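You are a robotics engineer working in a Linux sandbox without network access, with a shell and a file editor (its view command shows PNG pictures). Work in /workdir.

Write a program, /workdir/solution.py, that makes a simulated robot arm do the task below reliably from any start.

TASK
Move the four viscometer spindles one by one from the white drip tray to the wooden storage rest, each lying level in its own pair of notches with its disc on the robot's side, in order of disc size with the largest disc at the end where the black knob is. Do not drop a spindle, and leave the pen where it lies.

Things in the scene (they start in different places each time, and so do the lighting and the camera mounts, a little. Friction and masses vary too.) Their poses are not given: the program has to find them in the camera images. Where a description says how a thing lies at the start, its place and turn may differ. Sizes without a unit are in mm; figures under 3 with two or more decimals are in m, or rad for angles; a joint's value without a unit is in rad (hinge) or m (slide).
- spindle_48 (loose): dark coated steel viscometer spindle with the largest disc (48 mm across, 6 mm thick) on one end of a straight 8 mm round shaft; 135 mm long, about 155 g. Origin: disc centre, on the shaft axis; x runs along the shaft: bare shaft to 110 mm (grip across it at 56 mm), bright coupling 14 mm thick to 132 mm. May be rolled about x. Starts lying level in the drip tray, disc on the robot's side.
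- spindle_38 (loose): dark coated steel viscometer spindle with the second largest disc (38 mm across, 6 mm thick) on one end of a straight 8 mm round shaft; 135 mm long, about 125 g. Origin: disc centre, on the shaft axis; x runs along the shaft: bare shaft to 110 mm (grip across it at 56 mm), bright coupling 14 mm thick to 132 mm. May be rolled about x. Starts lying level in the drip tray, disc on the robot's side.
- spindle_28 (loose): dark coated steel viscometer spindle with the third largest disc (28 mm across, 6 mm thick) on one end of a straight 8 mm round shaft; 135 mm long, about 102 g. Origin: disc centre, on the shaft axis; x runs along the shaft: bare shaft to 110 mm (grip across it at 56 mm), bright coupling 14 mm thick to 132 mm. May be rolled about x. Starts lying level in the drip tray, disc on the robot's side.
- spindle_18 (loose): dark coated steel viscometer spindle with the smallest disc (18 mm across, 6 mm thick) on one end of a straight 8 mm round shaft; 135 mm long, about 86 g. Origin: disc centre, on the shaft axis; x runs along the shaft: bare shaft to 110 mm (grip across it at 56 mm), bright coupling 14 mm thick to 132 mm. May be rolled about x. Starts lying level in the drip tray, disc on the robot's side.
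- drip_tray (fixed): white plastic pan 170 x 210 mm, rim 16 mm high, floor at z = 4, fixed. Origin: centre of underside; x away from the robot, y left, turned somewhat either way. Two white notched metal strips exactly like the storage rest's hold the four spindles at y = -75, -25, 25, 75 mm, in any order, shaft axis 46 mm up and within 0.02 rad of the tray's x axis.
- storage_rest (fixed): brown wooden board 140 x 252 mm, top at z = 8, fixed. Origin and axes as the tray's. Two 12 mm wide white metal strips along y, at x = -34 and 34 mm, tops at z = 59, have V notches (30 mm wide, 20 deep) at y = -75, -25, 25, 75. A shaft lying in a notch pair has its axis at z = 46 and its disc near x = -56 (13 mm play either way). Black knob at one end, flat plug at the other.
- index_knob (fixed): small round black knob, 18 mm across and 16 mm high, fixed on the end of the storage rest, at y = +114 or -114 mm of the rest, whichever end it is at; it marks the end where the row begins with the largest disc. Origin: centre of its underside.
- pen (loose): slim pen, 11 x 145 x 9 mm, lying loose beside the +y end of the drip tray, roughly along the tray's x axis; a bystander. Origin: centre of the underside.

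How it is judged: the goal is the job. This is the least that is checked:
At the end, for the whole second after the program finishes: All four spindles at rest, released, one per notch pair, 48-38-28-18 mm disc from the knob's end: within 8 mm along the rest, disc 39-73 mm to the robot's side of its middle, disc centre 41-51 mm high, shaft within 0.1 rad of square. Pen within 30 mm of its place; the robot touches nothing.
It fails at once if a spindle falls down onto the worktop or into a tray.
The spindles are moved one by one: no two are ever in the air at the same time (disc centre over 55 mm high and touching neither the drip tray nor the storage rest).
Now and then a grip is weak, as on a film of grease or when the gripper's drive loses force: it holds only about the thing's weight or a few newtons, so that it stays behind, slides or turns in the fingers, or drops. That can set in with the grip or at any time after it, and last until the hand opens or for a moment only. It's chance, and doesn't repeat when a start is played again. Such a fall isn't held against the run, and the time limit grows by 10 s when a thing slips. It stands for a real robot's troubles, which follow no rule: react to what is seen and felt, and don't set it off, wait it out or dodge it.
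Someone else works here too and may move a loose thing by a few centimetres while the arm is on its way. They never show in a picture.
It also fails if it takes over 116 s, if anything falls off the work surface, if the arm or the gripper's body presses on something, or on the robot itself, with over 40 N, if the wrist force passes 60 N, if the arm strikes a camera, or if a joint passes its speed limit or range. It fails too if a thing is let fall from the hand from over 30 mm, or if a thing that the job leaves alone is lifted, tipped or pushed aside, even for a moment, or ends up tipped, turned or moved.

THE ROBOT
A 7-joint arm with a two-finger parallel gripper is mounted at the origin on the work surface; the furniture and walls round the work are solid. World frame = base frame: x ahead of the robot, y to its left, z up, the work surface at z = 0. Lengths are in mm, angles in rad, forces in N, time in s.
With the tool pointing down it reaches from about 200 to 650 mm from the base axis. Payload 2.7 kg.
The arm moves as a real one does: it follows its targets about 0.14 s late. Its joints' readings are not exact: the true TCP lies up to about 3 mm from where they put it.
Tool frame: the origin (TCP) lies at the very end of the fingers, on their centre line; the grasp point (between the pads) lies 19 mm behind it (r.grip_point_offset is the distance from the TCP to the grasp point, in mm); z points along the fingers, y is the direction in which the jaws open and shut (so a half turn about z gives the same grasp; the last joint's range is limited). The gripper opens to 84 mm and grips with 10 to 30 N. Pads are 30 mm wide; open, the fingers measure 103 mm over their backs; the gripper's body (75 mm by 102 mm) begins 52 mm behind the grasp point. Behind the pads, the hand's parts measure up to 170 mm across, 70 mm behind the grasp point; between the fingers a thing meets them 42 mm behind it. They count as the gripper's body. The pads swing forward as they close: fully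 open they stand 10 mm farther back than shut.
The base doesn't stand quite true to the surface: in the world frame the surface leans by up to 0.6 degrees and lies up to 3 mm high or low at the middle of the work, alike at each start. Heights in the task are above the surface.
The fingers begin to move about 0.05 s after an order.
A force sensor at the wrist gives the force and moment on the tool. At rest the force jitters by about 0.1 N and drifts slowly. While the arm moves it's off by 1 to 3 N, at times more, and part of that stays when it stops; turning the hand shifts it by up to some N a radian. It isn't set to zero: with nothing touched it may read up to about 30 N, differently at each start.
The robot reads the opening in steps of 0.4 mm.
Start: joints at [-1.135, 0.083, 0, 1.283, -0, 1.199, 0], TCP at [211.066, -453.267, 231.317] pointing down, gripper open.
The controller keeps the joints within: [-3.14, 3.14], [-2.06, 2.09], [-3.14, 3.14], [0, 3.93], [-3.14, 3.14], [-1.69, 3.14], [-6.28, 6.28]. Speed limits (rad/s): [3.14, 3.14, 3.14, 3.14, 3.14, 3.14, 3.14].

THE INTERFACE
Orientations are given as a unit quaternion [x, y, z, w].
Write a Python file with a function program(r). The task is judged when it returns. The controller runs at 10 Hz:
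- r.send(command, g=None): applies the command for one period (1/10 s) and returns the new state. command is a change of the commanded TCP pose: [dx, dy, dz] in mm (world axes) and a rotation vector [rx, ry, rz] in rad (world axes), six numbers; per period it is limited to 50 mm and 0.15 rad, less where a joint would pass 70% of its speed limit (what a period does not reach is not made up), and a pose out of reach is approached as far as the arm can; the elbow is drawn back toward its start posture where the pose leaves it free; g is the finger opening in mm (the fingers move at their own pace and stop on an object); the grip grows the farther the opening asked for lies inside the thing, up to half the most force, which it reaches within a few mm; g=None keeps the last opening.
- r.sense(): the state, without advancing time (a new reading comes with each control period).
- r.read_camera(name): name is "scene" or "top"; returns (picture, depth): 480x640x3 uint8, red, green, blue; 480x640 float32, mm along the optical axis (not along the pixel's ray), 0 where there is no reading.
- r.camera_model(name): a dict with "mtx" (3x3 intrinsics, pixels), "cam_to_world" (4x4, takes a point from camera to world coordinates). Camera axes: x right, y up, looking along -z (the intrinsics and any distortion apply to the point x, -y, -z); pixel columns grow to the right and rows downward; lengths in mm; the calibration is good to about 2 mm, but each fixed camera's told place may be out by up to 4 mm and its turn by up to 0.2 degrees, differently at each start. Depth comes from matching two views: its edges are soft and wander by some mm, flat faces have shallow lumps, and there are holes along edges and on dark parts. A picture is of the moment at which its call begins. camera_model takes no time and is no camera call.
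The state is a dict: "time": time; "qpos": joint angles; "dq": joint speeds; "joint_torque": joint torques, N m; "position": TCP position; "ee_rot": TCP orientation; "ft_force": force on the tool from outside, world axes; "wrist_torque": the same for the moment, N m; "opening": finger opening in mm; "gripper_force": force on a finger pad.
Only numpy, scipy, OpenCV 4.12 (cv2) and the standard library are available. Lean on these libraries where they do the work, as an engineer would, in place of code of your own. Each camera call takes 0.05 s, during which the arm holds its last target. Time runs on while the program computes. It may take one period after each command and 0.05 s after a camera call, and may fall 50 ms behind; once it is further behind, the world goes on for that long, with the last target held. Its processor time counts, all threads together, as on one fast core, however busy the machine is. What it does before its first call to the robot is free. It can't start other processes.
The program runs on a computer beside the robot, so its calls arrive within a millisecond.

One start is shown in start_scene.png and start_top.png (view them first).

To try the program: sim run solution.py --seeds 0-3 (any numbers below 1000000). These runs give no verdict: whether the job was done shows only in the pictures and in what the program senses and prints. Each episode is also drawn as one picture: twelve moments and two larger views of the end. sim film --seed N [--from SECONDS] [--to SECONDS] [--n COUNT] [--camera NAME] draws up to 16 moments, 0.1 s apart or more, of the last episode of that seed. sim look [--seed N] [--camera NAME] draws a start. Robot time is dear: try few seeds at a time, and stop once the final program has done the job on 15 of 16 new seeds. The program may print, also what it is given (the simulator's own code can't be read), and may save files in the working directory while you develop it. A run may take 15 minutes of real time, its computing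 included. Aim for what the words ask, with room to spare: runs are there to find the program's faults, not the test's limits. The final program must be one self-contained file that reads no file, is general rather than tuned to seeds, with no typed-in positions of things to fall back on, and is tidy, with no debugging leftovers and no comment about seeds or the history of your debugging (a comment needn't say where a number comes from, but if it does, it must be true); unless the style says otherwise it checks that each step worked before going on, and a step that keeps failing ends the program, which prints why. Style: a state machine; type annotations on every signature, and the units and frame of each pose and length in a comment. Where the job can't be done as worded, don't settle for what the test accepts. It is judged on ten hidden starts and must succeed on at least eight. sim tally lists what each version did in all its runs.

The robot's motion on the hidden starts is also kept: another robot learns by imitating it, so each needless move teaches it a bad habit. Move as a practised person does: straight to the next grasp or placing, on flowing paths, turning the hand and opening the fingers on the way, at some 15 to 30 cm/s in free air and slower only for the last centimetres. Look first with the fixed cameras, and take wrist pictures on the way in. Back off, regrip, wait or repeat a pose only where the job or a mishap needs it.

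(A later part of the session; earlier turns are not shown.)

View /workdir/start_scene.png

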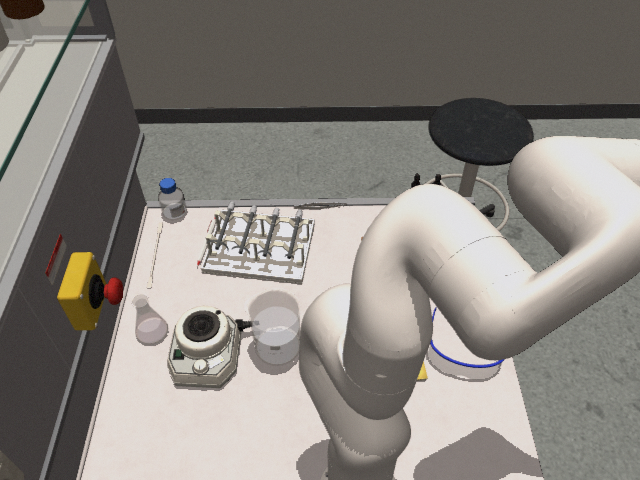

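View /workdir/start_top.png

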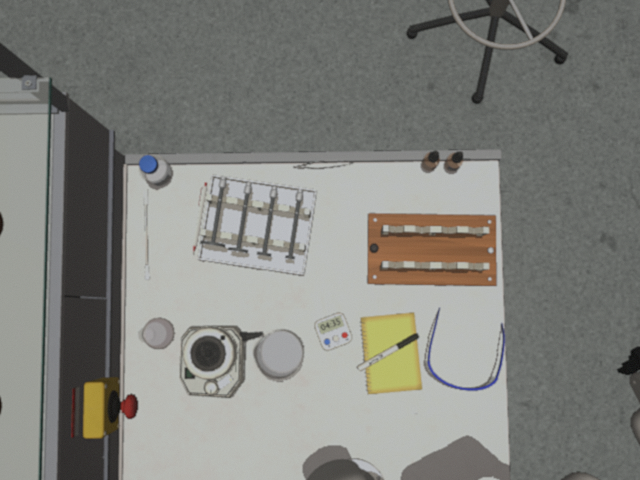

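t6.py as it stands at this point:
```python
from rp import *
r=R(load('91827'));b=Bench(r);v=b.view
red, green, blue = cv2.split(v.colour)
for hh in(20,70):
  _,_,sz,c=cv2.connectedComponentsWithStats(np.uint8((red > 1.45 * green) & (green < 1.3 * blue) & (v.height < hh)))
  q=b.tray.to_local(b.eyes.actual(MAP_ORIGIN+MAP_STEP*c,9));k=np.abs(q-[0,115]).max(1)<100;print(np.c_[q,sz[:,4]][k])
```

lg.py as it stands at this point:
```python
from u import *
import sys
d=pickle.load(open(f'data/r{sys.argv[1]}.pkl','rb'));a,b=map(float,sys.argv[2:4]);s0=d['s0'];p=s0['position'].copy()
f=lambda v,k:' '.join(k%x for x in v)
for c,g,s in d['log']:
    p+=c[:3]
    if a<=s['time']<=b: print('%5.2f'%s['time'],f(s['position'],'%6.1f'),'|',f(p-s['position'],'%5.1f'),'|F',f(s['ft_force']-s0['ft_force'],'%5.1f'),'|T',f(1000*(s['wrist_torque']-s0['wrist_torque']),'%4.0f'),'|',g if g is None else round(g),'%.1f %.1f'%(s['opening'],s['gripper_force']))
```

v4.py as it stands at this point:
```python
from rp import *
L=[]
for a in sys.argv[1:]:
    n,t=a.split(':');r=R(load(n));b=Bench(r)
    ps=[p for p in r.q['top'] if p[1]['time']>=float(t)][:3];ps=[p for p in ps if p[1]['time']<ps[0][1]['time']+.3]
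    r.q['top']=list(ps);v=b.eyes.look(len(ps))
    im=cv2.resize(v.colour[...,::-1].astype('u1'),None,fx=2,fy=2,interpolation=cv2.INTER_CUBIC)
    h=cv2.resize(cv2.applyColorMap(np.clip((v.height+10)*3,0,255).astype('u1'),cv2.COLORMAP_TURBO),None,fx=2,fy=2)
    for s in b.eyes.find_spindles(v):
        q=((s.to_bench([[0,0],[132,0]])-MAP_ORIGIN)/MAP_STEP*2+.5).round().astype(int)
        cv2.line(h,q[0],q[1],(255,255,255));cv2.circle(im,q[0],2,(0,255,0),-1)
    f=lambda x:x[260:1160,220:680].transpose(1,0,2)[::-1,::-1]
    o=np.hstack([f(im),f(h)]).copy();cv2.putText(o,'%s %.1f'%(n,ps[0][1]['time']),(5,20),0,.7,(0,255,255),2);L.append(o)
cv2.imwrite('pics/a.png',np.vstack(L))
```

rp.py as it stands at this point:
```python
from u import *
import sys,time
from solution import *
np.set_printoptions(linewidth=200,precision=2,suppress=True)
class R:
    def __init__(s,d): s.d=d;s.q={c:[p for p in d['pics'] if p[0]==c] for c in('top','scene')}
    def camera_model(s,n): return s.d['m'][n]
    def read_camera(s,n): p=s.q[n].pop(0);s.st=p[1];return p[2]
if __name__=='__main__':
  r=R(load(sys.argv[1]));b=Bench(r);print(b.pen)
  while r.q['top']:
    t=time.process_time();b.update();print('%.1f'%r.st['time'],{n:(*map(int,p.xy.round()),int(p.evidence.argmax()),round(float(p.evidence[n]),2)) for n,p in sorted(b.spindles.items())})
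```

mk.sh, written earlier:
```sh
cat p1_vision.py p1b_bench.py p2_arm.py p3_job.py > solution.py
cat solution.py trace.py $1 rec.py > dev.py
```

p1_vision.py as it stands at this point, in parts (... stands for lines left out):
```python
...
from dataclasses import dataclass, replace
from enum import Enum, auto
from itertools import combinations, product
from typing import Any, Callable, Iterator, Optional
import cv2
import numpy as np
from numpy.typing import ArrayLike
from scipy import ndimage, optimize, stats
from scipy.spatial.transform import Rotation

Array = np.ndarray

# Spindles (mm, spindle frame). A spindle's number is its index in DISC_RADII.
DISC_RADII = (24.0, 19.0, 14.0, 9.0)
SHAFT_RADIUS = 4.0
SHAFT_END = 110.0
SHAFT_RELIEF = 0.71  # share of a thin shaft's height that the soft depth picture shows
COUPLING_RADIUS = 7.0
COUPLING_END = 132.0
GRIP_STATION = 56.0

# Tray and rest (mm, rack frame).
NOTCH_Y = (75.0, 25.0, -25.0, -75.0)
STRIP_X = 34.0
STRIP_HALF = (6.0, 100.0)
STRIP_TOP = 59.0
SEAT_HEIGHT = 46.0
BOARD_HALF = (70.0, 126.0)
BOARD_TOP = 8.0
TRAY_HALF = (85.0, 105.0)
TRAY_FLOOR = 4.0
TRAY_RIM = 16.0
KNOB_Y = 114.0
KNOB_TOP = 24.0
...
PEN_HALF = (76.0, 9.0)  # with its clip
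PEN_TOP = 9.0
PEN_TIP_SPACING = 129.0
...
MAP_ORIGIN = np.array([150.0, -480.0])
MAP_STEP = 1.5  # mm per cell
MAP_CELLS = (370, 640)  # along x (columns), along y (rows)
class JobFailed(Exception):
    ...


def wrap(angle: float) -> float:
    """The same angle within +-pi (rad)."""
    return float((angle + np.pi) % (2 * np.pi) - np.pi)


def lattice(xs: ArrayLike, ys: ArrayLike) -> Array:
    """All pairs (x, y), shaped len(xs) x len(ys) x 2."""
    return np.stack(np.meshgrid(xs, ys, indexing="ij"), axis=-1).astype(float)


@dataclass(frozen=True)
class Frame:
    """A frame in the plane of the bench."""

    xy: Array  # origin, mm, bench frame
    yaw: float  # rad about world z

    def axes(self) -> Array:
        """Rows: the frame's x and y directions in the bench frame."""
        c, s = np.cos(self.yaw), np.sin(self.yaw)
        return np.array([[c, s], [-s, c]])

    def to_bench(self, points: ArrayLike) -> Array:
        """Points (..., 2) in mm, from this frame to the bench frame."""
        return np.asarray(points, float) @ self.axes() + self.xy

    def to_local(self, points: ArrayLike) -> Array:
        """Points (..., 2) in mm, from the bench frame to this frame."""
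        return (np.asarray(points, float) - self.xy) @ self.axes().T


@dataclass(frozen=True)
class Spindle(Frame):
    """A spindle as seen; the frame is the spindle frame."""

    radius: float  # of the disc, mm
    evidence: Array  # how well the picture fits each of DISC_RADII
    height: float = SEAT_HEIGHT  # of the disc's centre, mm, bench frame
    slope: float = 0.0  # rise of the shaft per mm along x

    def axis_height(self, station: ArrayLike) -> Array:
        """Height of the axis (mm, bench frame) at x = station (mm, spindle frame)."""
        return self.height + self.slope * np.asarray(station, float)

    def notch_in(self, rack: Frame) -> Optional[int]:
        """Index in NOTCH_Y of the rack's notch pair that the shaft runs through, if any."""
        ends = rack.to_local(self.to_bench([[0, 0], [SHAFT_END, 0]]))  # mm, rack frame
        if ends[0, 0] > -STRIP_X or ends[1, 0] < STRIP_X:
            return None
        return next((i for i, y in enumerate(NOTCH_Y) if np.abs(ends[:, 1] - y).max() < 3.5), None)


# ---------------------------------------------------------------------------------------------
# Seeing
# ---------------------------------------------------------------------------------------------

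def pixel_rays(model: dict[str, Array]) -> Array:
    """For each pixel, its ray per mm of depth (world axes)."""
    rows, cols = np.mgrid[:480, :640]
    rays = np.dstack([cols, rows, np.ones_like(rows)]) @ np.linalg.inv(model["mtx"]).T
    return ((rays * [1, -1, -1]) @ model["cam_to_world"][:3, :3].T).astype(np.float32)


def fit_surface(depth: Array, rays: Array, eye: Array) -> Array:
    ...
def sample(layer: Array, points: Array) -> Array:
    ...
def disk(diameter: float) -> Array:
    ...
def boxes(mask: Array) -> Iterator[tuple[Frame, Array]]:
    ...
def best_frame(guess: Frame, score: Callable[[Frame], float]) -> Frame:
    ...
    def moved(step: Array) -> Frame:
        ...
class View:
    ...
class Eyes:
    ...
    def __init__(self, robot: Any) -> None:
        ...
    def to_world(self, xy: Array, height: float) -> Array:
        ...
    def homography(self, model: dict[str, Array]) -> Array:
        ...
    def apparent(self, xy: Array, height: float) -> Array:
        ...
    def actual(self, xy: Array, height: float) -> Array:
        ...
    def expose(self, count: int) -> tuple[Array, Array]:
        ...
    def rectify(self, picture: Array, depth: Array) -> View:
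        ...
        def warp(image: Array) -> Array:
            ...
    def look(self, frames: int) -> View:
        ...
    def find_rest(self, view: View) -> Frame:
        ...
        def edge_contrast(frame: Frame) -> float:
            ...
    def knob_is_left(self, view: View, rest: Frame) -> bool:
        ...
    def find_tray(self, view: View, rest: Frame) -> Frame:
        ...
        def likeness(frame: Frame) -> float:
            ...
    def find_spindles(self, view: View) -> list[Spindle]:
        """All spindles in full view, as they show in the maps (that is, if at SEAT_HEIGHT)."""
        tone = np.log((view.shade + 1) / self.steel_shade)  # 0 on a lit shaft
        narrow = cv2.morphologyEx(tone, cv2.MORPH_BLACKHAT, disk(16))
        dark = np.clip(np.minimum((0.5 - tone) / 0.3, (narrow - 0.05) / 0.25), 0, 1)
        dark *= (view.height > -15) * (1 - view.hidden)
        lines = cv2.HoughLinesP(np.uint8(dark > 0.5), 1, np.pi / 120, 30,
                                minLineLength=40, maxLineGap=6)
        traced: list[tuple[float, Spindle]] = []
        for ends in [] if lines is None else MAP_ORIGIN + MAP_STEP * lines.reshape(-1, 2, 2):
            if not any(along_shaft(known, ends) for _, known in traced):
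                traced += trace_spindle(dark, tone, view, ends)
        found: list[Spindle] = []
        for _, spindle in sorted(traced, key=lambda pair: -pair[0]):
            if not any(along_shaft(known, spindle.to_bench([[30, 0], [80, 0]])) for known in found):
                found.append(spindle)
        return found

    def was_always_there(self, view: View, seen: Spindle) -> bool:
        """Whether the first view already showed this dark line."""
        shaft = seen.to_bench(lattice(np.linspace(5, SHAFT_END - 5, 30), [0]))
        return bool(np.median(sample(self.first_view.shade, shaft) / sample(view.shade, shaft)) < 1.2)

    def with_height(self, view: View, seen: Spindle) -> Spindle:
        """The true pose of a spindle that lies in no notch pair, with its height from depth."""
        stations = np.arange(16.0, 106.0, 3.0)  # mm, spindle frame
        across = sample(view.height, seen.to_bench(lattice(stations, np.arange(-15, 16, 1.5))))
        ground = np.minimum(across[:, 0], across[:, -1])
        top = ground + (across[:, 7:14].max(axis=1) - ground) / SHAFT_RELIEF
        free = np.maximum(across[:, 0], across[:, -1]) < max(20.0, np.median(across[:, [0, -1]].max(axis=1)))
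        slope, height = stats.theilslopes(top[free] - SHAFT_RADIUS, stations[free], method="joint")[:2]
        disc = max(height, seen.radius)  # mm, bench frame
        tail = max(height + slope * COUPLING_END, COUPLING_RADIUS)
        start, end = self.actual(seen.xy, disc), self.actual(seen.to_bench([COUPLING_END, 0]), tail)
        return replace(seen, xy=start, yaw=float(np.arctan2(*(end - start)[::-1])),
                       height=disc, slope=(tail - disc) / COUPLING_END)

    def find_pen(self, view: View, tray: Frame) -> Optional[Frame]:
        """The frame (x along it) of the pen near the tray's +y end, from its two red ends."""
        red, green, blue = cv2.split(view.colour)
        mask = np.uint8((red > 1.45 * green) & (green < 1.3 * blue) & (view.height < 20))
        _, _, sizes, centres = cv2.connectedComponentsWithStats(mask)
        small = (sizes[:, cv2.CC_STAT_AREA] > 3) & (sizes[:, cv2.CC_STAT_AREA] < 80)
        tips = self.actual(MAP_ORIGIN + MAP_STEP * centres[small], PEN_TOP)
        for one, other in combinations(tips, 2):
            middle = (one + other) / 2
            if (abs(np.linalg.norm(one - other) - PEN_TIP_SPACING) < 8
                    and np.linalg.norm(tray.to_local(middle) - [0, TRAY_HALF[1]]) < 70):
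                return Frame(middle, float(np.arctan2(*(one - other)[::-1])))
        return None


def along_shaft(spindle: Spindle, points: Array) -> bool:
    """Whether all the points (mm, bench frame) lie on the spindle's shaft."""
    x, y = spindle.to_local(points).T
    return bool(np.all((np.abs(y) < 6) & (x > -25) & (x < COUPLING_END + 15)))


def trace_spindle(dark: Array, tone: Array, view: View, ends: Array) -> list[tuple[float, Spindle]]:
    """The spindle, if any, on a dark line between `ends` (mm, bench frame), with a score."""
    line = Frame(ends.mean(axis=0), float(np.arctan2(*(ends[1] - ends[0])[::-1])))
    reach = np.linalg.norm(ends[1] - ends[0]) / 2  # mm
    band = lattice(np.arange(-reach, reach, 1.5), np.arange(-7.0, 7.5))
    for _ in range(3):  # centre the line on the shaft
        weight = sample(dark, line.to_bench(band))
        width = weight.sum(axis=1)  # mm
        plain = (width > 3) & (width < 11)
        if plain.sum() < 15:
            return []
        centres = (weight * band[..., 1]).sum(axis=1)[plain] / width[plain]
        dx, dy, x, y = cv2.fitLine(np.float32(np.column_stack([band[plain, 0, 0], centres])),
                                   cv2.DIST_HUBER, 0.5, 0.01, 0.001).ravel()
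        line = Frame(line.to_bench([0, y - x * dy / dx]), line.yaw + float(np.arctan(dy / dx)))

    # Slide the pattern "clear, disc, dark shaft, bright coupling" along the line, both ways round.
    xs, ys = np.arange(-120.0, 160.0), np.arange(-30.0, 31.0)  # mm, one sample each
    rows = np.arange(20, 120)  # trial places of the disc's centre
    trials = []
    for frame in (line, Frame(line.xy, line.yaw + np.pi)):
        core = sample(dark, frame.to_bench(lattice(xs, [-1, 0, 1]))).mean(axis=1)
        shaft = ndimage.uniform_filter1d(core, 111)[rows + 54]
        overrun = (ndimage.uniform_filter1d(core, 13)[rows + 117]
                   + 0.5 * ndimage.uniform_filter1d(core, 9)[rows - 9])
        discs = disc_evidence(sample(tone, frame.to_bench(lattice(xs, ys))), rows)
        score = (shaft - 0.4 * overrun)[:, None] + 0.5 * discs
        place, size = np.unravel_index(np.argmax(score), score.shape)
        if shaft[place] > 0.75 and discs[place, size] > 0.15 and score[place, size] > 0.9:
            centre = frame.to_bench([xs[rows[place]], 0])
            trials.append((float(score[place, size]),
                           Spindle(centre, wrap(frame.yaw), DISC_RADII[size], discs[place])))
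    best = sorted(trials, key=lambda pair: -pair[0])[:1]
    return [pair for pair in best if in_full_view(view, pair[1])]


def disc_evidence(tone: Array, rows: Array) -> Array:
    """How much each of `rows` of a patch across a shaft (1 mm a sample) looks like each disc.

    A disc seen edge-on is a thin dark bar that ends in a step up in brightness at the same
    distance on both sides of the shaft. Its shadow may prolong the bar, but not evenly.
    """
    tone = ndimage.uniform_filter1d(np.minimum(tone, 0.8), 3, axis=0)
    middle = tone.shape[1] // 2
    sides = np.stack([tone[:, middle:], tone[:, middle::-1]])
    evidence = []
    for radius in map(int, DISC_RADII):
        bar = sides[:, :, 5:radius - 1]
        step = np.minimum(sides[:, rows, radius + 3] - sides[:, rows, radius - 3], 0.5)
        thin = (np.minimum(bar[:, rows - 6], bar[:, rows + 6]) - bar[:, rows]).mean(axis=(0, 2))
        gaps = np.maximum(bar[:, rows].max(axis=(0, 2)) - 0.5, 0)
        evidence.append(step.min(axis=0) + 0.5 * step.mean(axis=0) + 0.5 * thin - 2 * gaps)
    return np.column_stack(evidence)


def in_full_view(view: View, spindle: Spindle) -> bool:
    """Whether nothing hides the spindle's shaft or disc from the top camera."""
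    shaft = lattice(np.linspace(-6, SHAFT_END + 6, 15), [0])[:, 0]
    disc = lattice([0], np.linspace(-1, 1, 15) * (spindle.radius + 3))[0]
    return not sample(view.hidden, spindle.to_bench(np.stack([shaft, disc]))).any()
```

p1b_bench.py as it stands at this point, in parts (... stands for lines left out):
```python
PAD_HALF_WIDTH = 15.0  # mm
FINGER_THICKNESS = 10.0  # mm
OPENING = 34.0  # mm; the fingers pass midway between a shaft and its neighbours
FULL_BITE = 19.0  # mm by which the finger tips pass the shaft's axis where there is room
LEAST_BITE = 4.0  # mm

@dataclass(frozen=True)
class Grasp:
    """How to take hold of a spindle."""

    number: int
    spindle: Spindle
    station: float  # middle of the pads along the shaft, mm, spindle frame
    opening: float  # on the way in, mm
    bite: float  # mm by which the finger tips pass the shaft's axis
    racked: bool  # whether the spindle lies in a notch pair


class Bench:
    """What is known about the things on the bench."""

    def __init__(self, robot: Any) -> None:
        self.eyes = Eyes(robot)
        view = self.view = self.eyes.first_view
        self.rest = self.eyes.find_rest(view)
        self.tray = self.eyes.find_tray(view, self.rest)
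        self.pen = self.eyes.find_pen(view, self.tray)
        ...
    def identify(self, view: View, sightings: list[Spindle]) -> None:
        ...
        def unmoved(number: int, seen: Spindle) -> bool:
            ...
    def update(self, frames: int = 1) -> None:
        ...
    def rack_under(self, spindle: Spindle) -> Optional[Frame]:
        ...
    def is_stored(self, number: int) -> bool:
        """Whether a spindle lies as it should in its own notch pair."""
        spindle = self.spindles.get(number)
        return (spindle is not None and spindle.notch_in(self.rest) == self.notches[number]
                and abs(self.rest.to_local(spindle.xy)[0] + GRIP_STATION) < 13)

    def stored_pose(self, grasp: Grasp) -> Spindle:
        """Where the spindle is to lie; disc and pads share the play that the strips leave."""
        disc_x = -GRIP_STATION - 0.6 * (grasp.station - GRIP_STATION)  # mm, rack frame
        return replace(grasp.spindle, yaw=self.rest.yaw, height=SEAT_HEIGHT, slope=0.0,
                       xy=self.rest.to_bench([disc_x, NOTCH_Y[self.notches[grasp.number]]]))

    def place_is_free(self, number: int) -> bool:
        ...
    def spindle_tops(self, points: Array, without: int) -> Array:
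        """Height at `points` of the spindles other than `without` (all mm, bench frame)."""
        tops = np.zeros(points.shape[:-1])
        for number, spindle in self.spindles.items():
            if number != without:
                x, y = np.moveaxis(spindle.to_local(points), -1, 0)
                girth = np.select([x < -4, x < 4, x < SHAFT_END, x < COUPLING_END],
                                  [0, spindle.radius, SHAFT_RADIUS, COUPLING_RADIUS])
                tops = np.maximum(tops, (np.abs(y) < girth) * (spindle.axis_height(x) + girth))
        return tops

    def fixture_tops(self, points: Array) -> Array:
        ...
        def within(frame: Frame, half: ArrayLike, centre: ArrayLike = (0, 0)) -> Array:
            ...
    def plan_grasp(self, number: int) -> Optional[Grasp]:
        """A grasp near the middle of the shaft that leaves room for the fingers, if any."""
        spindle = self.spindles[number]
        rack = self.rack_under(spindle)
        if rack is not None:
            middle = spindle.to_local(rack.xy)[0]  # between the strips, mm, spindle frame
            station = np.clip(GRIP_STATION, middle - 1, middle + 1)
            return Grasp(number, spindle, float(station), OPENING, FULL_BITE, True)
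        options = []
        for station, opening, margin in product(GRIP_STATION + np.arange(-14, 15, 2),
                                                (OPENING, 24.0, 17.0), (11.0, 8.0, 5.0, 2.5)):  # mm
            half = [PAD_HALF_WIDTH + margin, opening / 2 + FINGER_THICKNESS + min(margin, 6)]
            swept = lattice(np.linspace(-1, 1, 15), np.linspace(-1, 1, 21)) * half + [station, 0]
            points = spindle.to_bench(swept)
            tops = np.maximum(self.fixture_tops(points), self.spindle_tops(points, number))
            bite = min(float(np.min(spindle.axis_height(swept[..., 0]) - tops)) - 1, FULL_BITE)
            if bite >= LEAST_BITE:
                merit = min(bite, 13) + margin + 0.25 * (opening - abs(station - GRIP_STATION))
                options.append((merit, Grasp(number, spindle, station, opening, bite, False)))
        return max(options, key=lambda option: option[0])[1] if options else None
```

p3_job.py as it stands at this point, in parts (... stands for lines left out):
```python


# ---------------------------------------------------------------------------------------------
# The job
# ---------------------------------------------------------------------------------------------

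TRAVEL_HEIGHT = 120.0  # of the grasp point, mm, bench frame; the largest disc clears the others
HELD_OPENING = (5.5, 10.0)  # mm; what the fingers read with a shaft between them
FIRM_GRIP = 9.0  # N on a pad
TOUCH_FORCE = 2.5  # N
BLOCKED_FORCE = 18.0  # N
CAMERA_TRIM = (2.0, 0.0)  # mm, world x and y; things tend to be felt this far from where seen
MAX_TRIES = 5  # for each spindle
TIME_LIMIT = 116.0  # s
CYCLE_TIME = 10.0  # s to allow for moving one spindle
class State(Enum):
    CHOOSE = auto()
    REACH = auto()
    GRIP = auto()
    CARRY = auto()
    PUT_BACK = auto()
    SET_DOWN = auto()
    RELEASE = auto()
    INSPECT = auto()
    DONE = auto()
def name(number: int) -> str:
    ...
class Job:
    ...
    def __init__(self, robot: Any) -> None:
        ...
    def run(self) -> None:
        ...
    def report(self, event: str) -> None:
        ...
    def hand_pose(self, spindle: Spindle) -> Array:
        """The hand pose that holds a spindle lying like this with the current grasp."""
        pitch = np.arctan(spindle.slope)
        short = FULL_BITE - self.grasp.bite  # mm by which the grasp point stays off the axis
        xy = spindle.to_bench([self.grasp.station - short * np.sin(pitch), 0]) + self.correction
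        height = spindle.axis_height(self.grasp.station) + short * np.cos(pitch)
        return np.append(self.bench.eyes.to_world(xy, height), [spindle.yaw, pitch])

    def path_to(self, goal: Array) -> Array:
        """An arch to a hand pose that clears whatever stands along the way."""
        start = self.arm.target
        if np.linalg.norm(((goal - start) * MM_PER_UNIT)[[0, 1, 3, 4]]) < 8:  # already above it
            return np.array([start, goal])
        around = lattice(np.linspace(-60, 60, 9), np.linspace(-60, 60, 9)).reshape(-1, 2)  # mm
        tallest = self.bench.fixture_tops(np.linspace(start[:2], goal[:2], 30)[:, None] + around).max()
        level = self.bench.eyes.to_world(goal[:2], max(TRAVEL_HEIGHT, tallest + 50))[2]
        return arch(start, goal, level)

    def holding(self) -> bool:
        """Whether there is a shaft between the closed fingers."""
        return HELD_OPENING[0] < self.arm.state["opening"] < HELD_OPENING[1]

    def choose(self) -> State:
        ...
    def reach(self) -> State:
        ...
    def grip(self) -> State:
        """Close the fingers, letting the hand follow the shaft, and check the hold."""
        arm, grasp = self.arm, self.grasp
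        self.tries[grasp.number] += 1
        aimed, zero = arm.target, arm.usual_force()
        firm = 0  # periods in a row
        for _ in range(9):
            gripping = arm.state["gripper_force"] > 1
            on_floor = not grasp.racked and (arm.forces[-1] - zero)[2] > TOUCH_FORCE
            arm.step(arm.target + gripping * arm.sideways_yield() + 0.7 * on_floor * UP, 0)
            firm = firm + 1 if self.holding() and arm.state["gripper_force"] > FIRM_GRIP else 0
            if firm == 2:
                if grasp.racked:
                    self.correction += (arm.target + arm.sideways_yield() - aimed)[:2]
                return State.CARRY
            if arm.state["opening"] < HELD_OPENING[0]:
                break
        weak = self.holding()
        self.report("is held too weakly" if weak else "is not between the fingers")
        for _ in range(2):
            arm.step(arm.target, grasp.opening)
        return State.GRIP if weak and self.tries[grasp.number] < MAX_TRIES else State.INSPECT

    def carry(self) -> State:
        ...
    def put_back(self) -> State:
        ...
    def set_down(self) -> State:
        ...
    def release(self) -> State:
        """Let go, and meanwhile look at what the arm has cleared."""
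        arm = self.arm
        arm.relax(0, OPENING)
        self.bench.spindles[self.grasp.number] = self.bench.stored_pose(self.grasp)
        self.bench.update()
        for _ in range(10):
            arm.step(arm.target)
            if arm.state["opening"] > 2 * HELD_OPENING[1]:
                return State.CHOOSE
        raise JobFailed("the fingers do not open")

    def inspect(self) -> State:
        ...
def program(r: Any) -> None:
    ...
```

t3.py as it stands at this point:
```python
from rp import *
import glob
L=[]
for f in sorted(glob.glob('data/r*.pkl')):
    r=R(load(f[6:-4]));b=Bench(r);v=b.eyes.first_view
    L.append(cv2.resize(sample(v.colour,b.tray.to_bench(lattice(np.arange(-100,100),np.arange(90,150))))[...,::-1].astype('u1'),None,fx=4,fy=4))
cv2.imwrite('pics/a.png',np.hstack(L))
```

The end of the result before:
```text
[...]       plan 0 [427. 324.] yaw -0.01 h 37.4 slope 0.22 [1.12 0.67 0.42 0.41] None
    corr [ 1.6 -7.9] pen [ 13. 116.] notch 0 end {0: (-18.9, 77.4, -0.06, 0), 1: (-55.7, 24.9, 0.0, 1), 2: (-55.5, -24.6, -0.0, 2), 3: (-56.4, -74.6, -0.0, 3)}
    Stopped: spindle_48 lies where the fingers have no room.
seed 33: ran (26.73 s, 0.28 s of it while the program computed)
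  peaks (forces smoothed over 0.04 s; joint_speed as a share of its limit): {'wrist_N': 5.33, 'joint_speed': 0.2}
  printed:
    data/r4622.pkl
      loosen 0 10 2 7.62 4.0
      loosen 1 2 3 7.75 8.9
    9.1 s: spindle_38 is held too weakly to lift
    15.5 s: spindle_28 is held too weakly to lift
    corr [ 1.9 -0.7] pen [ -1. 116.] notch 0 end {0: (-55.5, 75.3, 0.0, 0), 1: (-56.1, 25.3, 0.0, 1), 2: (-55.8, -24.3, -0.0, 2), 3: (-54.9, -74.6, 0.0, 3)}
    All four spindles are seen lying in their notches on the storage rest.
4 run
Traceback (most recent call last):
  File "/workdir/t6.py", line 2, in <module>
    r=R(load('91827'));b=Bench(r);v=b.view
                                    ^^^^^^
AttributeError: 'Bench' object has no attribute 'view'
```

```bash
cd /workdir; python3 t6.py; python3 lg.py 99604 2.8 7.5; echo; python3 lg.py 4622 15.1 17.6; python3 v4.py 84471:5.6 99604:25; sim film --seed 32 --from 5.8 --to 7.4 --n 6 --camera scene
```

View /workdir/pics/a.png

```text
[[ 68.4  112.95   5.  ]
 [-60.64 115.83   3.  ]]
[[ 68.4  112.95   5.  ]
 [-60.64 115.83   3.  ]]
 2.80  482.8  -33.7   52.4 |   0.6   1.1 -19.6 |F   1.0   1.1  -0.8 |T   91 -161 -109 | 34 34.0 0.0
 2.90  482.7  -32.5   37.5 |   0.7  -0.1  -8.7 |F   0.6  -0.1  -1.1 |T   71 -151 -107 | 34 34.0 0.0
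 3.00  482.6  -32.4   30.3 |   0.8  -0.2  -3.4 |F   0.1  -0.2  -0.2 |T   86 -144 -106 | 34 34.0 0.0
 3.10  482.9  -32.5   27.5 |   0.5  -0.1  -0.6 |F  -0.0   0.2  -0.2 |T   84 -152 -103 | 0 28.2 0.0
 3.20  483.5  -35.5   27.4 |  -0.1   2.9  -0.6 |F  -1.4 -13.1   3.4 |T -1934  -46  -82 | 0 13.5 6.3
 3.30  483.9  -36.9   27.7 |  -0.6   1.4  -0.9 |F  -0.9  -7.5   3.3 |T -1117   10  -75 | 0 7.0 18.7
 3.40  483.9  -37.1   27.7 |  -0.7   0.4  -0.8 |F   0.2  -2.8   1.7 |T -406 -170  -70 | 0 7.0 18.4
 3.50  483.3  -37.3   27.6 |  -0.1   0.6   3.5 |F  -0.3  -0.6  -2.0 |T   39 -183 -103 | None 7.0 17.9
 3.60  482.3  -37.0   30.7 |   0.8   0.2  12.9 |F   0.5   0.8  -3.5 |T   77 -184 -103 | None 7.0 17.9
 3.70  482.0  -36.6   40.7 |   1.0   2.2  23.2 |F  -1.1   0.4  -2.3 |T   63 -195 -103 | None 7.0 17.9
 3.80  482.1  -34.2   57.6 |  -0.2  10.6  23.8 |F   0.0  -0.6  -0.8 |T   11 -189 -122 | None 7.0 17.9
 3.90  482.0  -25.5   75.2 |  -2.2  22.2  17.6 |F   1.1  -0.6  -0.6 |T    5 -195 -110 | None 7.0 17.9
 4.00  480.9   -8.2   88.2 |  -3.7  31.2   9.0 |F  -0.6   0.0  -0.2 |T    8 -194  -91 | None 7.0 17.9
 4.10  478.7   15.8   95.0 |  -4.2  34.0   2.5 |F   1.5  -1.7   0.8 |T   61 -180 -118 | None 7.0 17.9
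 4.20  475.9   42.3   97.0 |  -4.0  34.3   0.5 |F  -1.2   0.4  -0.8 |T   79 -178 -107 | 8 7.7 2.2
 4.30  473.0   69.1   97.3 |  -3.8  34.3   0.3 |F  -1.1   1.3  -0.3 |T   69 -151 -120 | None 7.7 1.9
 4.40  470.1   95.9   97.1 |  -3.6  34.3   0.4 |F  -0.2  -1.0  -1.3 |T   64 -160 -108 | None 7.7 2.0
 4.50  467.5  122.6   97.1 |  -3.6  34.4   0.4 |F  -0.1   0.5  -1.0 |T  108 -280 -127 | 0 7.3 16.6
 4.60  464.8  149.4   97.1 |  -3.6  34.4   0.4 |F  -0.5   0.6  -3.7 |T   88 -163 -111 | None 7.3 16.6
 4.70  462.1  176.1   97.1 |  -3.6  34.4   0.4 |F   0.1  -0.0  -2.0 |T   71 -184 -114 | None 7.3 16.6
 4.80  459.5  202.9   97.1 |  -3.6  34.4   0.4 |F   0.2  -0.4  -1.6 |T   82 -171 -126 | None 7.3 16.6
 4.90  456.8  229.7   97.0 |  -3.6  34.4  -0.2 |F  -0.3  -0.7  -0.1 |T   84 -163 -105 | None 7.3 16.6
 5.00  454.4  256.4   96.1 |  -3.7  33.7  -5.1 |F  -0.4  -1.4  -2.5 |T  107 -157 -120 | None 7.3 16.6
 5.10  452.0  282.1   91.6 |  -3.2  26.2 -13.1 |F  -0.8  -0.3   1.6 |T   16 -342 -132 | None 7.3 17.2
 5.20  454.4  303.1   85.1 |  -6.4  14.3 -25.3 |F  12.2  -1.5  20.4 |T -677 -1858   89 | None 7.3 20.2
 5.30  457.3  312.3   77.9 |  -3.2  -9.4   7.2 |F  15.4  -3.0  19.0 |T -1055 -2358  262 | None 7.3 22.7
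 5.40  455.5  307.5   81.3 |  -1.8   1.7   1.3 |F   0.3  -0.5  -0.8 |T   31 -242 -116 | None 7.3 14.6
 5.50  454.4  307.6   82.3 |  -0.5   0.4  -2.2 |F  -0.1   0.7  -1.2 |T   75 -219 -102 | None 7.3 14.6
 5.60  454.8  308.2   81.4 |  -1.0  -0.6  -3.8 |F   2.6  -0.1   3.3 |T   34 -557  -89 | None 7.3 15.2
 5.70  455.9  308.3   80.2 |  -2.0  -0.3  -5.1 |F   4.2  -0.0   6.1 |T  -19 -794  -66 | None 7.3 15.7
 5.80  457.1  308.6   79.0 |  -3.2  -0.5  -6.3 |F   6.7  -0.4   9.7 |T  -92 -1019  -18 | None 7.3 16.2
 5.90  458.3  309.0   77.7 |  -4.4  -0.7  -7.6 |F   7.8  -0.0  11.8 |T -142 -1229   18 | None 7.3 16.7
 6.00  459.4  309.3   76.5 |  -5.6  -0.8  -8.8 |F  10.0   0.2  14.6 |T -210 -1417   29 | None 7.3 17.3
 6.10  460.4  309.5   74.8 |  -6.6  -0.7  -9.7 |F  12.0  -0.9  14.5 |T -277 -1804   75 | None 7.3 17.0
 6.20  461.2  309.6   72.8 |  -7.4  -0.7 -10.2 |F  13.7  -1.1  14.7 |T -279 -2070   91 | None 7.3 17.0
 6.30  461.9  309.7   70.7 |  -8.1  -0.7 -10.6 |F  14.9  -0.4  14.3 |T -228 -2328  117 | None 7.3 16.8
 6.40  462.4  309.9   68.5 |  -8.6  -0.8 -10.9 |F  16.2   0.2  13.8 |T -128 -2531   99 | None 7.3 16.5
 6.50  462.8  310.0   66.2 |  -9.0  -0.8 -11.1 |F  17.0   0.7  13.3 |T  -54 -2721   92 | None 7.3 16.3
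 6.60  463.1  310.1   63.8 |  -9.3  -0.9 -11.1 |F  17.8   1.1  13.1 |T   19 -2866   83 | None 7.3 16.0
 6.70  463.2  310.2   61.2 |  -9.4  -0.9 -11.1 |F  18.2   1.6  11.6 |T  101 -2994   92 | None 7.3 15.6
 6.80  463.2  310.3   58.6 |  -9.4  -0.8 -10.9 |F  19.3   1.8   9.9 |T  167 -3027   96 | None 7.3 15.2
 6.90  463.1  310.4   55.8 |  -9.3  -0.8 -10.7 |F  17.8   0.8  15.9 |T  -74 -3010   81 | None 7.0 19.7
 7.00  463.3  310.5   55.4 |  -9.5  -0.9 -12.7 |F   4.9  -7.3  34.4 |T -1488 -1080  -78 | None 7.3 28.3
 7.10  463.3  311.7   55.7 |  -0.4  -1.4  -0.4 |F   0.6  10.9  18.0 |T 1863 -473   68 | 34 12.8 9.1
 7.25  462.6  311.9   56.3 |   0.2  -1.6  -1.0 |F   0.3   0.2   0.3 |T  167 -132 -119 | None 33.7 0.4
 7.35  462.9  311.0   56.5 |  -0.0  -0.7   3.1 |F  -0.0   0.2   0.1 |T   78 -158 -118 | 34 34.0 0.0
 7.45  462.5  310.1   59.6 |   0.3   0.2  12.5 |F  -0.8  -0.3  -0.3 |T   82 -151 -117 | 34 34.0 0.0

15.10  514.8  -26.8   29.0 |   0.3   0.0   0.1 |F  -0.2  -0.1   0.0 |T  -34  -49   19 | 0 13.2 0.0
15.20  515.1  -26.5   29.0 |   0.1  -0.3   0.0 |F  -0.3   0.5   0.1 |T   89  -49  -39 | 0 7.0 16.7
15.30  515.1  -26.5   29.0 |   0.1  -0.0   0.0 |F  -0.5   0.4   0.4 |T   33  -21  -15 | 0 7.0 16.7
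15.40  514.8  -26.5   29.4 |   0.3  -0.1   4.3 |F  -0.2   0.3  -1.3 |T  -50  -47    6 | None 7.0 15.6
15.50  514.4  -26.4   33.2 |   0.7  -0.1  13.8 |F  -1.4   0.0  -2.0 |T  -38  -70  -18 | None 7.7 5.5
15.60  515.3  -26.5   40.5 |  -0.8   0.1  -7.3 |F   0.6  -0.0   0.6 |T  -23  -14  -12 | None 7.3 5.7
15.70  515.7  -26.6   37.3 |  -0.9   0.1  -6.1 |F   0.2   0.1  -0.2 |T  -40  -76  -22 | None 7.3 7.2
15.80  515.1  -26.5   32.7 |   0.1  -0.0  -3.7 |F  -0.0  -0.2   0.7 |T  -41  -59  -24 | None 7.3 8.1
15.90  515.0  -26.5   30.1 |   0.1  -0.0  -1.1 |F   0.1  -0.4  -0.3 |T  -46  -54   19 | 34 13.2 0.0
16.00  515.0  -26.5   29.1 |   0.2  -0.0  -0.1 |F  -0.2   0.1   0.0 |T  -48  -71    3 | 34 28.2 0.0
16.10  515.1  -26.5   29.0 |   0.1   0.0   0.0 |F  -0.2  -0.0   0.2 |T  -49  -65   13 | 34 34.0 0.0
16.25  515.1  -26.5   29.0 |   0.0   0.0   0.0 |F  -0.1  -0.1   0.1 |T  -58  -62   22 | 0 28.2 0.0
16.35  515.1  -26.5   29.0 |   0.0   0.0   0.0 |F  -0.1  -0.1   0.1 |T  -45  -43   21 | 0 13.2 0.0
16.45  515.2  -26.5   29.1 |  -0.0  -0.0  -0.1 |F  -0.2   0.1   0.5 |T  -23  -40  -17 | 0 7.0 16.4
16.55  515.2  -26.5   29.1 |  -0.0   0.0  -0.1 |F  -0.2  -0.0   0.4 |T  -21  -14   -8 | 0 7.0 16.4
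16.65  514.9  -26.5   29.5 |   0.2  -0.0   4.2 |F  -0.3  -0.3  -1.3 |T  -54  -54   14 | None 7.0 16.1
16.75  514.3  -26.5   33.1 |   0.9  -0.1  13.9 |F   0.0  -0.1  -2.6 |T  -53  -62   19 | None 7.0 16.1
16.85  514.0  -26.0   43.9 |   1.0   2.6  24.7 |F  -1.8  -0.1  -1.5 |T  -54  -59   11 | None 7.0 16.1
16.95  514.3  -23.2   61.8 |   0.1  12.0  24.5 |F  -0.6  -1.7  -1.3 |T -101  -62   -2 | None 7.0 16.1
17.05  514.6  -13.4   79.9 |  -1.4  24.4  17.3 |F  -1.9  -1.2  -1.9 |T -116  -82    7 | None 7.0 16.1
17.15  514.2    5.4   92.8 |  -2.5  33.1   8.0 |F  -0.2   0.0  -0.1 |T  -96  -69   13 | None 7.0 16.2
17.25  513.0   30.8   99.0 |  -2.8  35.5   1.8 |F   0.7  -1.5  -2.2 |T  -69  -61    9 | None 7.0 16.2
17.35  511.3   58.4  100.6 |  -2.6  35.8   0.3 |F   0.5  -0.5   0.1 |T  -50  -85   21 | None 7.0 16.1
17.45  509.5   86.3  100.6 |  -2.3  35.7   0.3 |F  -0.7  -0.8   0.2 |T  -56  -70   13 | None 7.0 16.1
17.55  507.9  114.1  100.5 |  -2.2  35.7   0.1 |F  -0.1  -2.9  -1.8 |T  -51  -67   15 | None 7.0 16.1
picture: /workdir/pics/part_0_32.png
```

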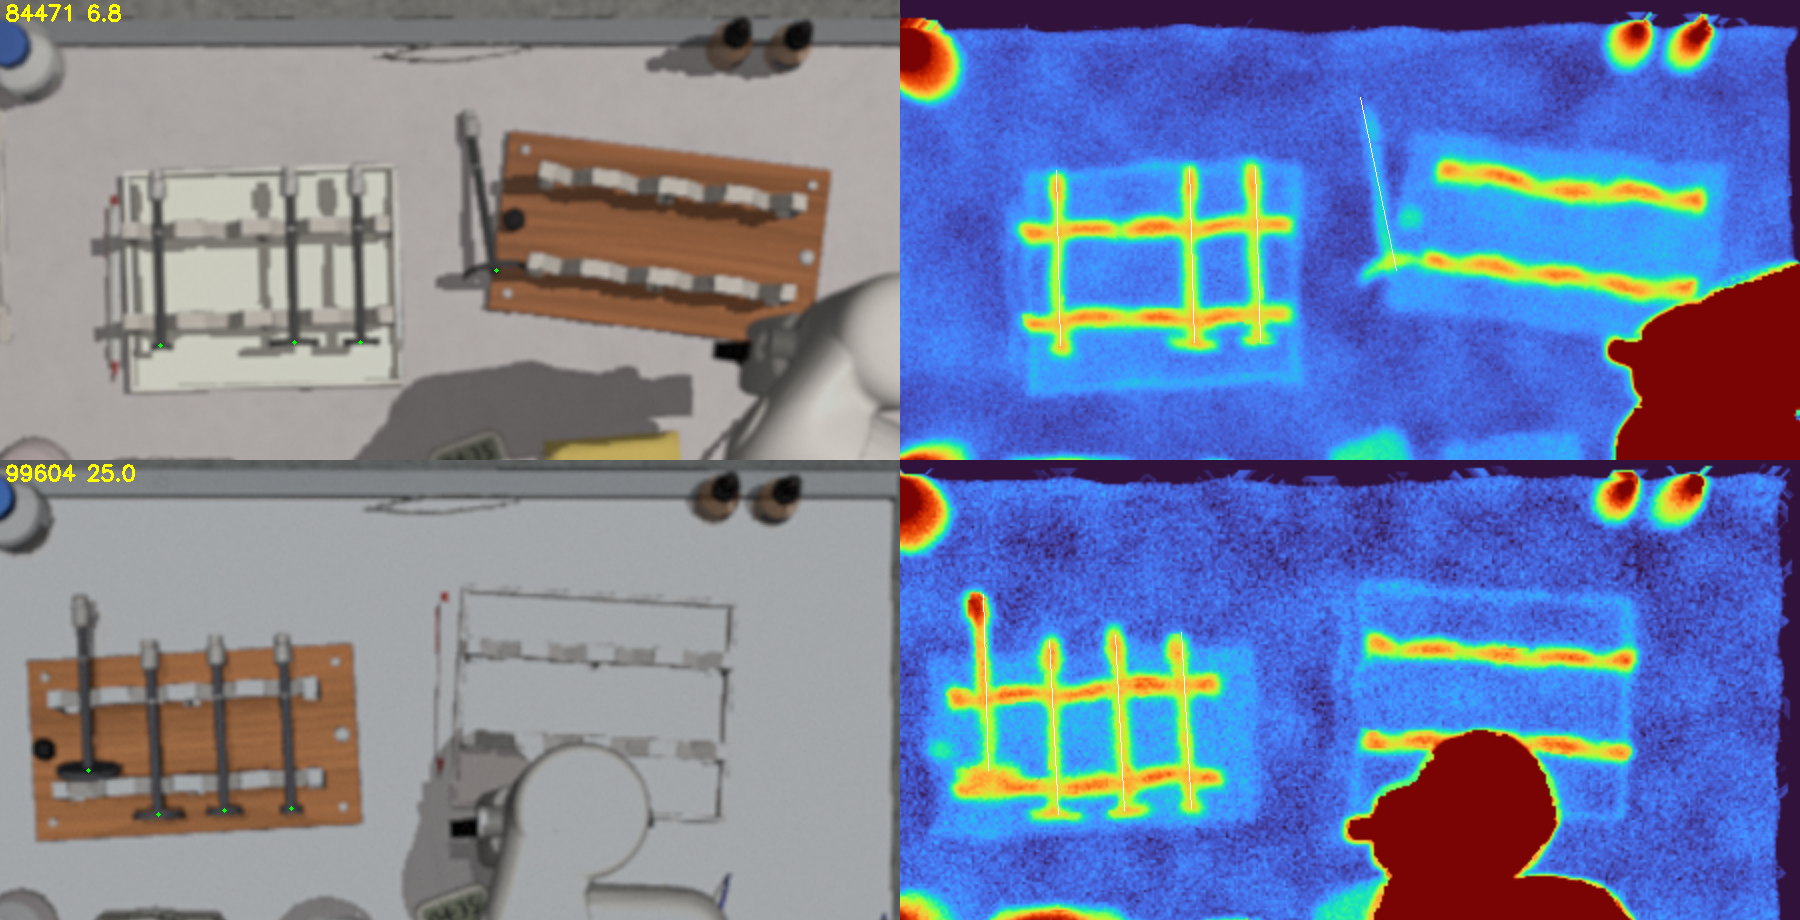

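```bash
cd /workdir; cat > sub.py <<'E'
def sub(f,*pairs):
    s=open(f).read()
    for a,b in pairs:
        if isinstance(a,tuple):
            i=s.index(a[0]);j=s.index(a[1],i) if a[1] else len(s);s=s[:i]+b+s[j:]
        else:
            assert a in s,a
            s=s.replace(a,b)
    open(f,'w').write(s)
E
python3 - <<'E'
from sub import sub
sub('p1_vision.py',
("GRIP_STATION = 56.0\n","GRIP_STATION = 56.0\nCOUPLING_STATION = 119.0\n"),
("# Spindles (mm, spindle frame). A spindle's number is its index in DISC_RADII.","# Spindles (mm; stations and ends count along the shaft from the disc's centre).\n# A spindle's number is its index in DISC_RADII."),
(("    slope: float = 0.0","    def notch_in"),'''    pitch: float = 0.0  # rise of the shaft toward the coupling, rad

    def run(self, station: ArrayLike) -> Array:
        """The x (mm, spindle frame) of a station (mm along the shaft)."""
        return np.multiply(station, np.cos(self.pitch))

    def axis_height(self, x: ArrayLike) -> Array:
        """Height of the axis (mm, bench frame) at x (mm, spindle frame)."""
        return self.height + np.multiply(x, np.tan(self.pitch))

'''),
("if ends[0, 0] > -STRIP_X or","if abs(self.pitch) > 0.3 or ends[0, 0] > -STRIP_X or"),
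("np.linspace(5, SHAFT_END - 5, 30), [0]))\n        return bool(np.median(sample(self.first_view.shade, shaft) / sample(view.shade, shaft)) < 1.2)",
 "seen.run(np.linspace(5, SHAFT_END - 5, 30)), [0]))\n        darkening = sample(self.first_view.shade, shaft) / (sample(view.shade, shaft) + 1)\n        return bool(np.median(darkening) < 1.2)"),
(("        stations = np.arange(16.0","    def find_pen"),'''        clear_of_disc = 16 + seen.radius * np.sin(seen.pitch)
        xs = np.arange(clear_of_disc, seen.run(SHAFT_END - 4), 3.0)  # mm, spindle frame
        cuts = sample(view.height, seen.to_bench(lattice(xs, np.linspace(-15, 15, 21))))
        ground, flank = np.sort(cuts[:, [0, -1]], axis=1).T
        axis = ground + (cuts[:, 7:14].max(axis=1) - ground) / SHAFT_RELIEF - SHAFT_RADIUS
        free = flank <= max(20.0, np.median(flank))  # no strip crosses here
        slope, height = stats.theilslopes(axis[free], xs[free], method="joint")[:2]
        length = COUPLING_END / np.hypot(1, slope)  # as seen from above, mm
        disc = max(height, seen.radius)  # heights of the two ends, mm, bench frame
        tail = max(height + slope * length, COUPLING_RADIUS)
        start, end = self.actual(seen.xy, disc), self.actual(seen.to_bench([length, 0]), tail)
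        return replace(seen, xy=start, yaw=heading(end - start), height=disc,
                       pitch=float(np.arctan2(tail - disc, length)))

'''),
("float(np.arctan2(*(one - other)[::-1]))","heading(one - other)"),
("float(np.arctan2(*(ends[1] - ends[0])[::-1]))","heading(ends[1] - ends[0])"),
("def lattice(",'''def heading(vector: Array) -> float:
    """The direction of a vector in the plane, rad from the x axis."""
    return float(np.arctan2(vector[1], vector[0]))


def lattice('''),
("(sizes[:, cv2.CC_STAT_AREA] > 3) & (sizes[:, cv2.CC_STAT_AREA] < 80)","sizes[:, cv2.CC_STAT_AREA] < 80  # cells"),
(("            if not any(along_shaft(known, ends)","        found: list"),'''            if any(along_shaft(known, ends) for _, known in traced):
                continue
            line = centre_line(dark, ends)
            if line is not None:
                traced += (match_spindle(dark, tone, line, 0.0)
                           or [match for pitch in STEEP_PITCHES
                               for match in match_spindle(steel, tone, line, pitch)])
'''),
("        return found\n","        return [spindle for spindle in found if in_full_view(view, spindle)]\n"),
(("        dark = np.clip(np.minimum((0.5","        lines = cv2.Hough"),'''        steel = np.clip((0.5 - tone) / 0.3, 0, 1) * (view.height > -15) * (1 - view.hidden)
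        dark = np.minimum(steel, np.clip((narrow - 0.05) / 0.25, 0, 1))  # slim steel only
'''),
(("def trace_spindle","    line = Frame("),'''def centre_line(dark: Array, ends: Array) -> Optional[Frame]:
    """A frame with x along the middle of the shaft, if any, near `ends` (mm, bench frame)."""
'''),
("  # centre the line on the shaft",""),
("            return []\n        centres","            return None\n        centres"),
(("\n    # Slide the pattern","    \"\"\"How much each of"),'''    return line


def match_spindle(dark: Array, tone: Array, line: Frame,
                  pitch: float) -> list[tuple[float, Spindle]]:
    """Scored fits of "clear, disc, dark shaft, bright coupling" on a line, either way round."""
    xs = np.arange(-150.0, 160.0) * np.cos(pitch)  # mm along the line; 1 mm of shaft a sample
    rows = np.arange(50, 150)  # trial places of the disc's centre
    behind_disc = 9 + int(DISC_RADII[0] * np.tan(pitch))
    matches = []
    for frame in (line, Frame(line.xy, line.yaw + np.pi)):
        core = sample(dark, frame.to_bench(lattice(xs, [-1, 0, 1]))).mean(axis=1)
        shaft = ndimage.uniform_filter1d(core, 111)[rows + 54]
        overrun = (ndimage.uniform_filter1d(core, 13)[rows + 117]
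                   + 0.5 * ndimage.uniform_filter1d(core, 9)[rows - behind_disc])
        patch = sample(tone, frame.to_bench(lattice(xs, np.arange(-30, 31))))
        discs = disc_evidence(patch, rows, pitch)
        score = (shaft - 0.4 * overrun)[:, None] + 0.5 * discs
        place, size = np.unravel_index(np.argmax(score), score.shape)
        if shaft[place] > 0.75 and discs[place, size] > 0.15 and score[place, size] > 0.9:
            spindle = Spindle(frame.to_bench([xs[rows[place]], 0]), wrap(frame.yaw),
                              DISC_RADII[size], discs[place], pitch=pitch)
            matches.append((float(score[place, size]), spindle))
    return matches


def disc_evidence(tone: Array, rows: Array, pitch: float) -> Array:
'''),
("        thin = (np.minimum(bar[:, rows - 6], bar[:, rows + 6]) - bar[:, rows]).mean(axis=(0, 2))\n",
 "        clear = 6 + int(radius * np.tan(pitch))\n        beside = np.minimum(bar[:, rows - clear], bar[:, rows + clear])\n        thin = (beside - bar[:, rows]).mean(axis=(0, 2))\n"),
("lattice(np.linspace(-6, SHAFT_END + 6, 15), [0])","lattice(spindle.run(np.linspace(-6, SHAFT_END + 6, 15)), [0])"),
("SHAFT_RELIEF = 0.71  # share of a thin shaft's height that the soft depth picture shows\n",""),
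("def pixel_rays","SHAFT_RELIEF = 0.71  # share of a thin shaft's height that the soft depth picture shows\nSTEEP_PITCHES = (0.45, 0.65, 0.8)  # rad; tried where no level spindle fits a dark line\n\n\ndef pixel_rays"),
)
sub('p1b_bench.py',
("middle of the pads along the shaft, mm, spindle frame","middle of the pads, mm along the shaft"),
("    racked: bool  # whether the spindle lies in a notch pair\n",'''    racked: bool  # whether the spindle lies in a notch pair

    def thickness(self) -> float:
        """Of the part between the pads, mm."""
        return 2 * (COUPLING_RADIUS if self.station > SHAFT_END else SHAFT_RADIUS)
'''),
("GRIP_STATION) < 13)","GRIP_STATION) < 11)"),
(("        disc_x = -GRIP","        return replace(grasp"),'''        ideal = COUPLING_STATION + 3 if grasp.station > SHAFT_END else GRIP_STATION
        disc_x = -GRIP_STATION - 0.6 * (grasp.station - ideal)  # mm, rack frame
'''),
("slope=0.0","pitch=0.0"),
('''                girth = np.select([x < -4, x < 4, x < SHAFT_END, x < COUPLING_END],
''','''                ends = [-4, 4, *spindle.run([SHAFT_END, COUPLING_END])]
                girth = np.select([x < end for end in ends],
'''),
(("        options = []",None),'''        options = []
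        stations = [*(GRIP_STATION + np.arange(-14, 15, 2)), COUPLING_STATION]
        for station, gap, margin in product(stations, (13, 8, 4.5), (11, 8, 5, 2.5)):  # mm
            grasp = Grasp(number, spindle, station, OPENING, FULL_BITE, False)
            opening = grasp.thickness() + 2 * gap
            half = [PAD_HALF_WIDTH + margin, opening / 2 + FINGER_THICKNESS + min(margin, 6)]
            swept = lattice(np.linspace(-1, 1, 15), np.linspace(-1, 1, 21)) * half
            swept[..., 0] += spindle.run(station)  # mm, spindle frame
            points = spindle.to_bench(swept)
            tops = np.maximum(self.fixture_tops(points), self.spindle_tops(points, number))
            room = np.min(np.maximum(spindle.axis_height(swept[..., 0]), COUPLING_RADIUS) - tops)
            bite = min(float(room) - 1, FULL_BITE)
            if bite >= LEAST_BITE:
                merit = min(bite, 13) + margin + 0.5 * gap - 0.25 * abs(station - GRIP_STATION)
                options.append((merit, replace(grasp, opening=opening, bite=bite)))
        return max(options, key=lambda option: option[0])[1] if options else None
'''),
("A grasp near the middle of the shaft that leaves room for the fingers, if any.","A grasp with room for the fingers, if any: near mid-shaft or else on the coupling."))
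sub('p3_job.py',
("HELD_OPENING = (5.5, 10.0)  # mm; what the fingers read with a shaft between them","EMPTY_OPENING = 5.5  # mm; fingers closer than this hold no shaft"),
("HELD_OPENING[0] < self.arm.state[\"opening\"] < HELD_OPENING[1]","abs(self.arm.state[\"opening\"] - self.grasp.thickness()) < 2.5"),
("there is a shaft between the closed fingers","the fingers have closed on the part that the grasp aims at"),
("2 * HELD_OPENING[1]","self.grasp.thickness() + 12"),
("HELD_OPENING[0]","EMPTY_OPENING"),
(("        pitch = np.arctan(spindle.slope)","    def path_to"),'''        x = spindle.run(self.grasp.station)  # mm, spindle frame
        short = FULL_BITE - self.grasp.bite  # mm by which the grasp point stays off the axis
        xy = spindle.to_bench([x - short * np.sin(spindle.pitch), 0]) + self.correction
        height = spindle.axis_height(x) + short * np.cos(spindle.pitch)  # mm, bench frame
        return np.append(self.bench.eyes.to_world(xy, height), [spindle.yaw, spindle.pitch])

'''),
('''                if grasp.racked:
                    self.correction += (arm''','''                if grasp.racked:  # the shaft gives way too, so the hand shows only part of the error
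                    self.correction += 1.4 * (arm'''),
("        return arch(start, goal, level)","        return arch(start, goal, level + 60 * max(abs(start[4]), abs(goal[4])))"),
("clears whatever stands along the way.","clears what stands on the way, higher if tilted."))
E
sh mk.sh; cat > t7.py <<'E'
from rp import *
import glob
cv2.setNumThreads(1)
worst=0;T=[]
for f in sorted(glob.glob('data/r*.pkl')):
    r=R(load(f[6:-4]));b=Bench(r);mg=[p.evidence[n]-np.delete(p.evidence,n).max() for n,p in b.spindles.items()];o=[];last=None
    while r.q['top']:
        t=time.process_time();b.update();T.append(time.process_time()-t)
        for n,p in b.spindles.items():
            if b.rack_under(p) is None and (last is None or np.linalg.norm(last-p.xy)>10):
                last=p.xy;g=b.plan_grasp(n);o.append('%.1f: %d %s y%.2f h%.0f p%.2f %s'%(r.st['time'],n,p.xy.round(),p.yaw,p.height,p.pitch,g and (int(g.station),g.opening,round(g.bite))))
    print(f,'margin %.2f'%min(mg),b.pen is not None,sum(map(b.is_stored,range(4))),o)
print(np.percentile(T,[50,99]))
E
OPENBLAS_NUM_THREADS=1 python3 t7.py
```

```text
data/r10917.pkl margin 0.34 True 4 []
data/r12442.pkl margin -0.55 True 4 []
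data/r15151.pkl margin 0.58 True 4 []
data/r23939.pkl margin 0.59 True 4 []
data/r26553.pkl margin 0.72 True 4 ['8.9: 0 [471. 136.] y-3.05 h27 p0.91 (54, 34.0, 15)', '34.0: 0 [448. 128.] y-2.74 h32 p-0.19 (56, 34.0, 10)']
data/r28097.pkl margin 0.61 True 4 []
data/r30195.pkl margin 0.45 True 3 ['22.4: 3 [413. -11.] y-0.11 h14 p0.04 (66, 34.0, 7)']
data/r40755.pkl margin 0.60 True 4 []
data/r44452.pkl margin 0.54 True 4 []
data/r4622.pkl margin 0.69 True 4 ['13.8: 1 [185. 239.] y1.43 h16 p0.47 (119, 40.0, 12)']
data/r54748.pkl margin 0.51 True 4 ['13.8: 1 [ 427. -119.] y0.36 h69 p-0.27 (44, 34.0, 19)']
data/r55547.pkl margin 0.34 True 4 ['17.1: 2 [ 246. -278.] y-0.17 h44 p-0.31 (56, 34.0, 18)']
data/r58544.pkl margin 0.30 True 4 []
data/r69246.pkl margin 0.57 True 4 []
data/r74366.pkl margin 0.61 True 4 ['15.8: 2 [296. 202.] y3.07 h66 p-0.29 None']
data/r84471.pkl margin 0.61 True 3 ['6.8: 0 [458.  16.] y0.20 h29 p-0.17 (70, 34.0, 5)', '24.3: 1 [187. 229.] y1.51 h58 p-0.12 (70, 17.0, 5)']
data/r85455.pkl margin 0.66 True 4 []
data/r86863.pkl margin 0.45 True 4 []
data/r86962.pkl margin 0.71 True 4 []
data/r91827.pkl margin 0.57 True 4 ['21.2: 2 [421. -47.] y-1.69 h19 p0.73 (119, 40.0, 9)']
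data/r95650.pkl margin 0.33 True 3 []
data/r99604.pkl margin 0.67 True 3 ['8.4: 0 [430. 311.] y0.28 h33 p0.29 (119, 40.0, 19)', '14.2: 0 [428. 325.] y-0.02 h36 p0.24 (119, 40.0, 19)']
[0.04 0.11]
```

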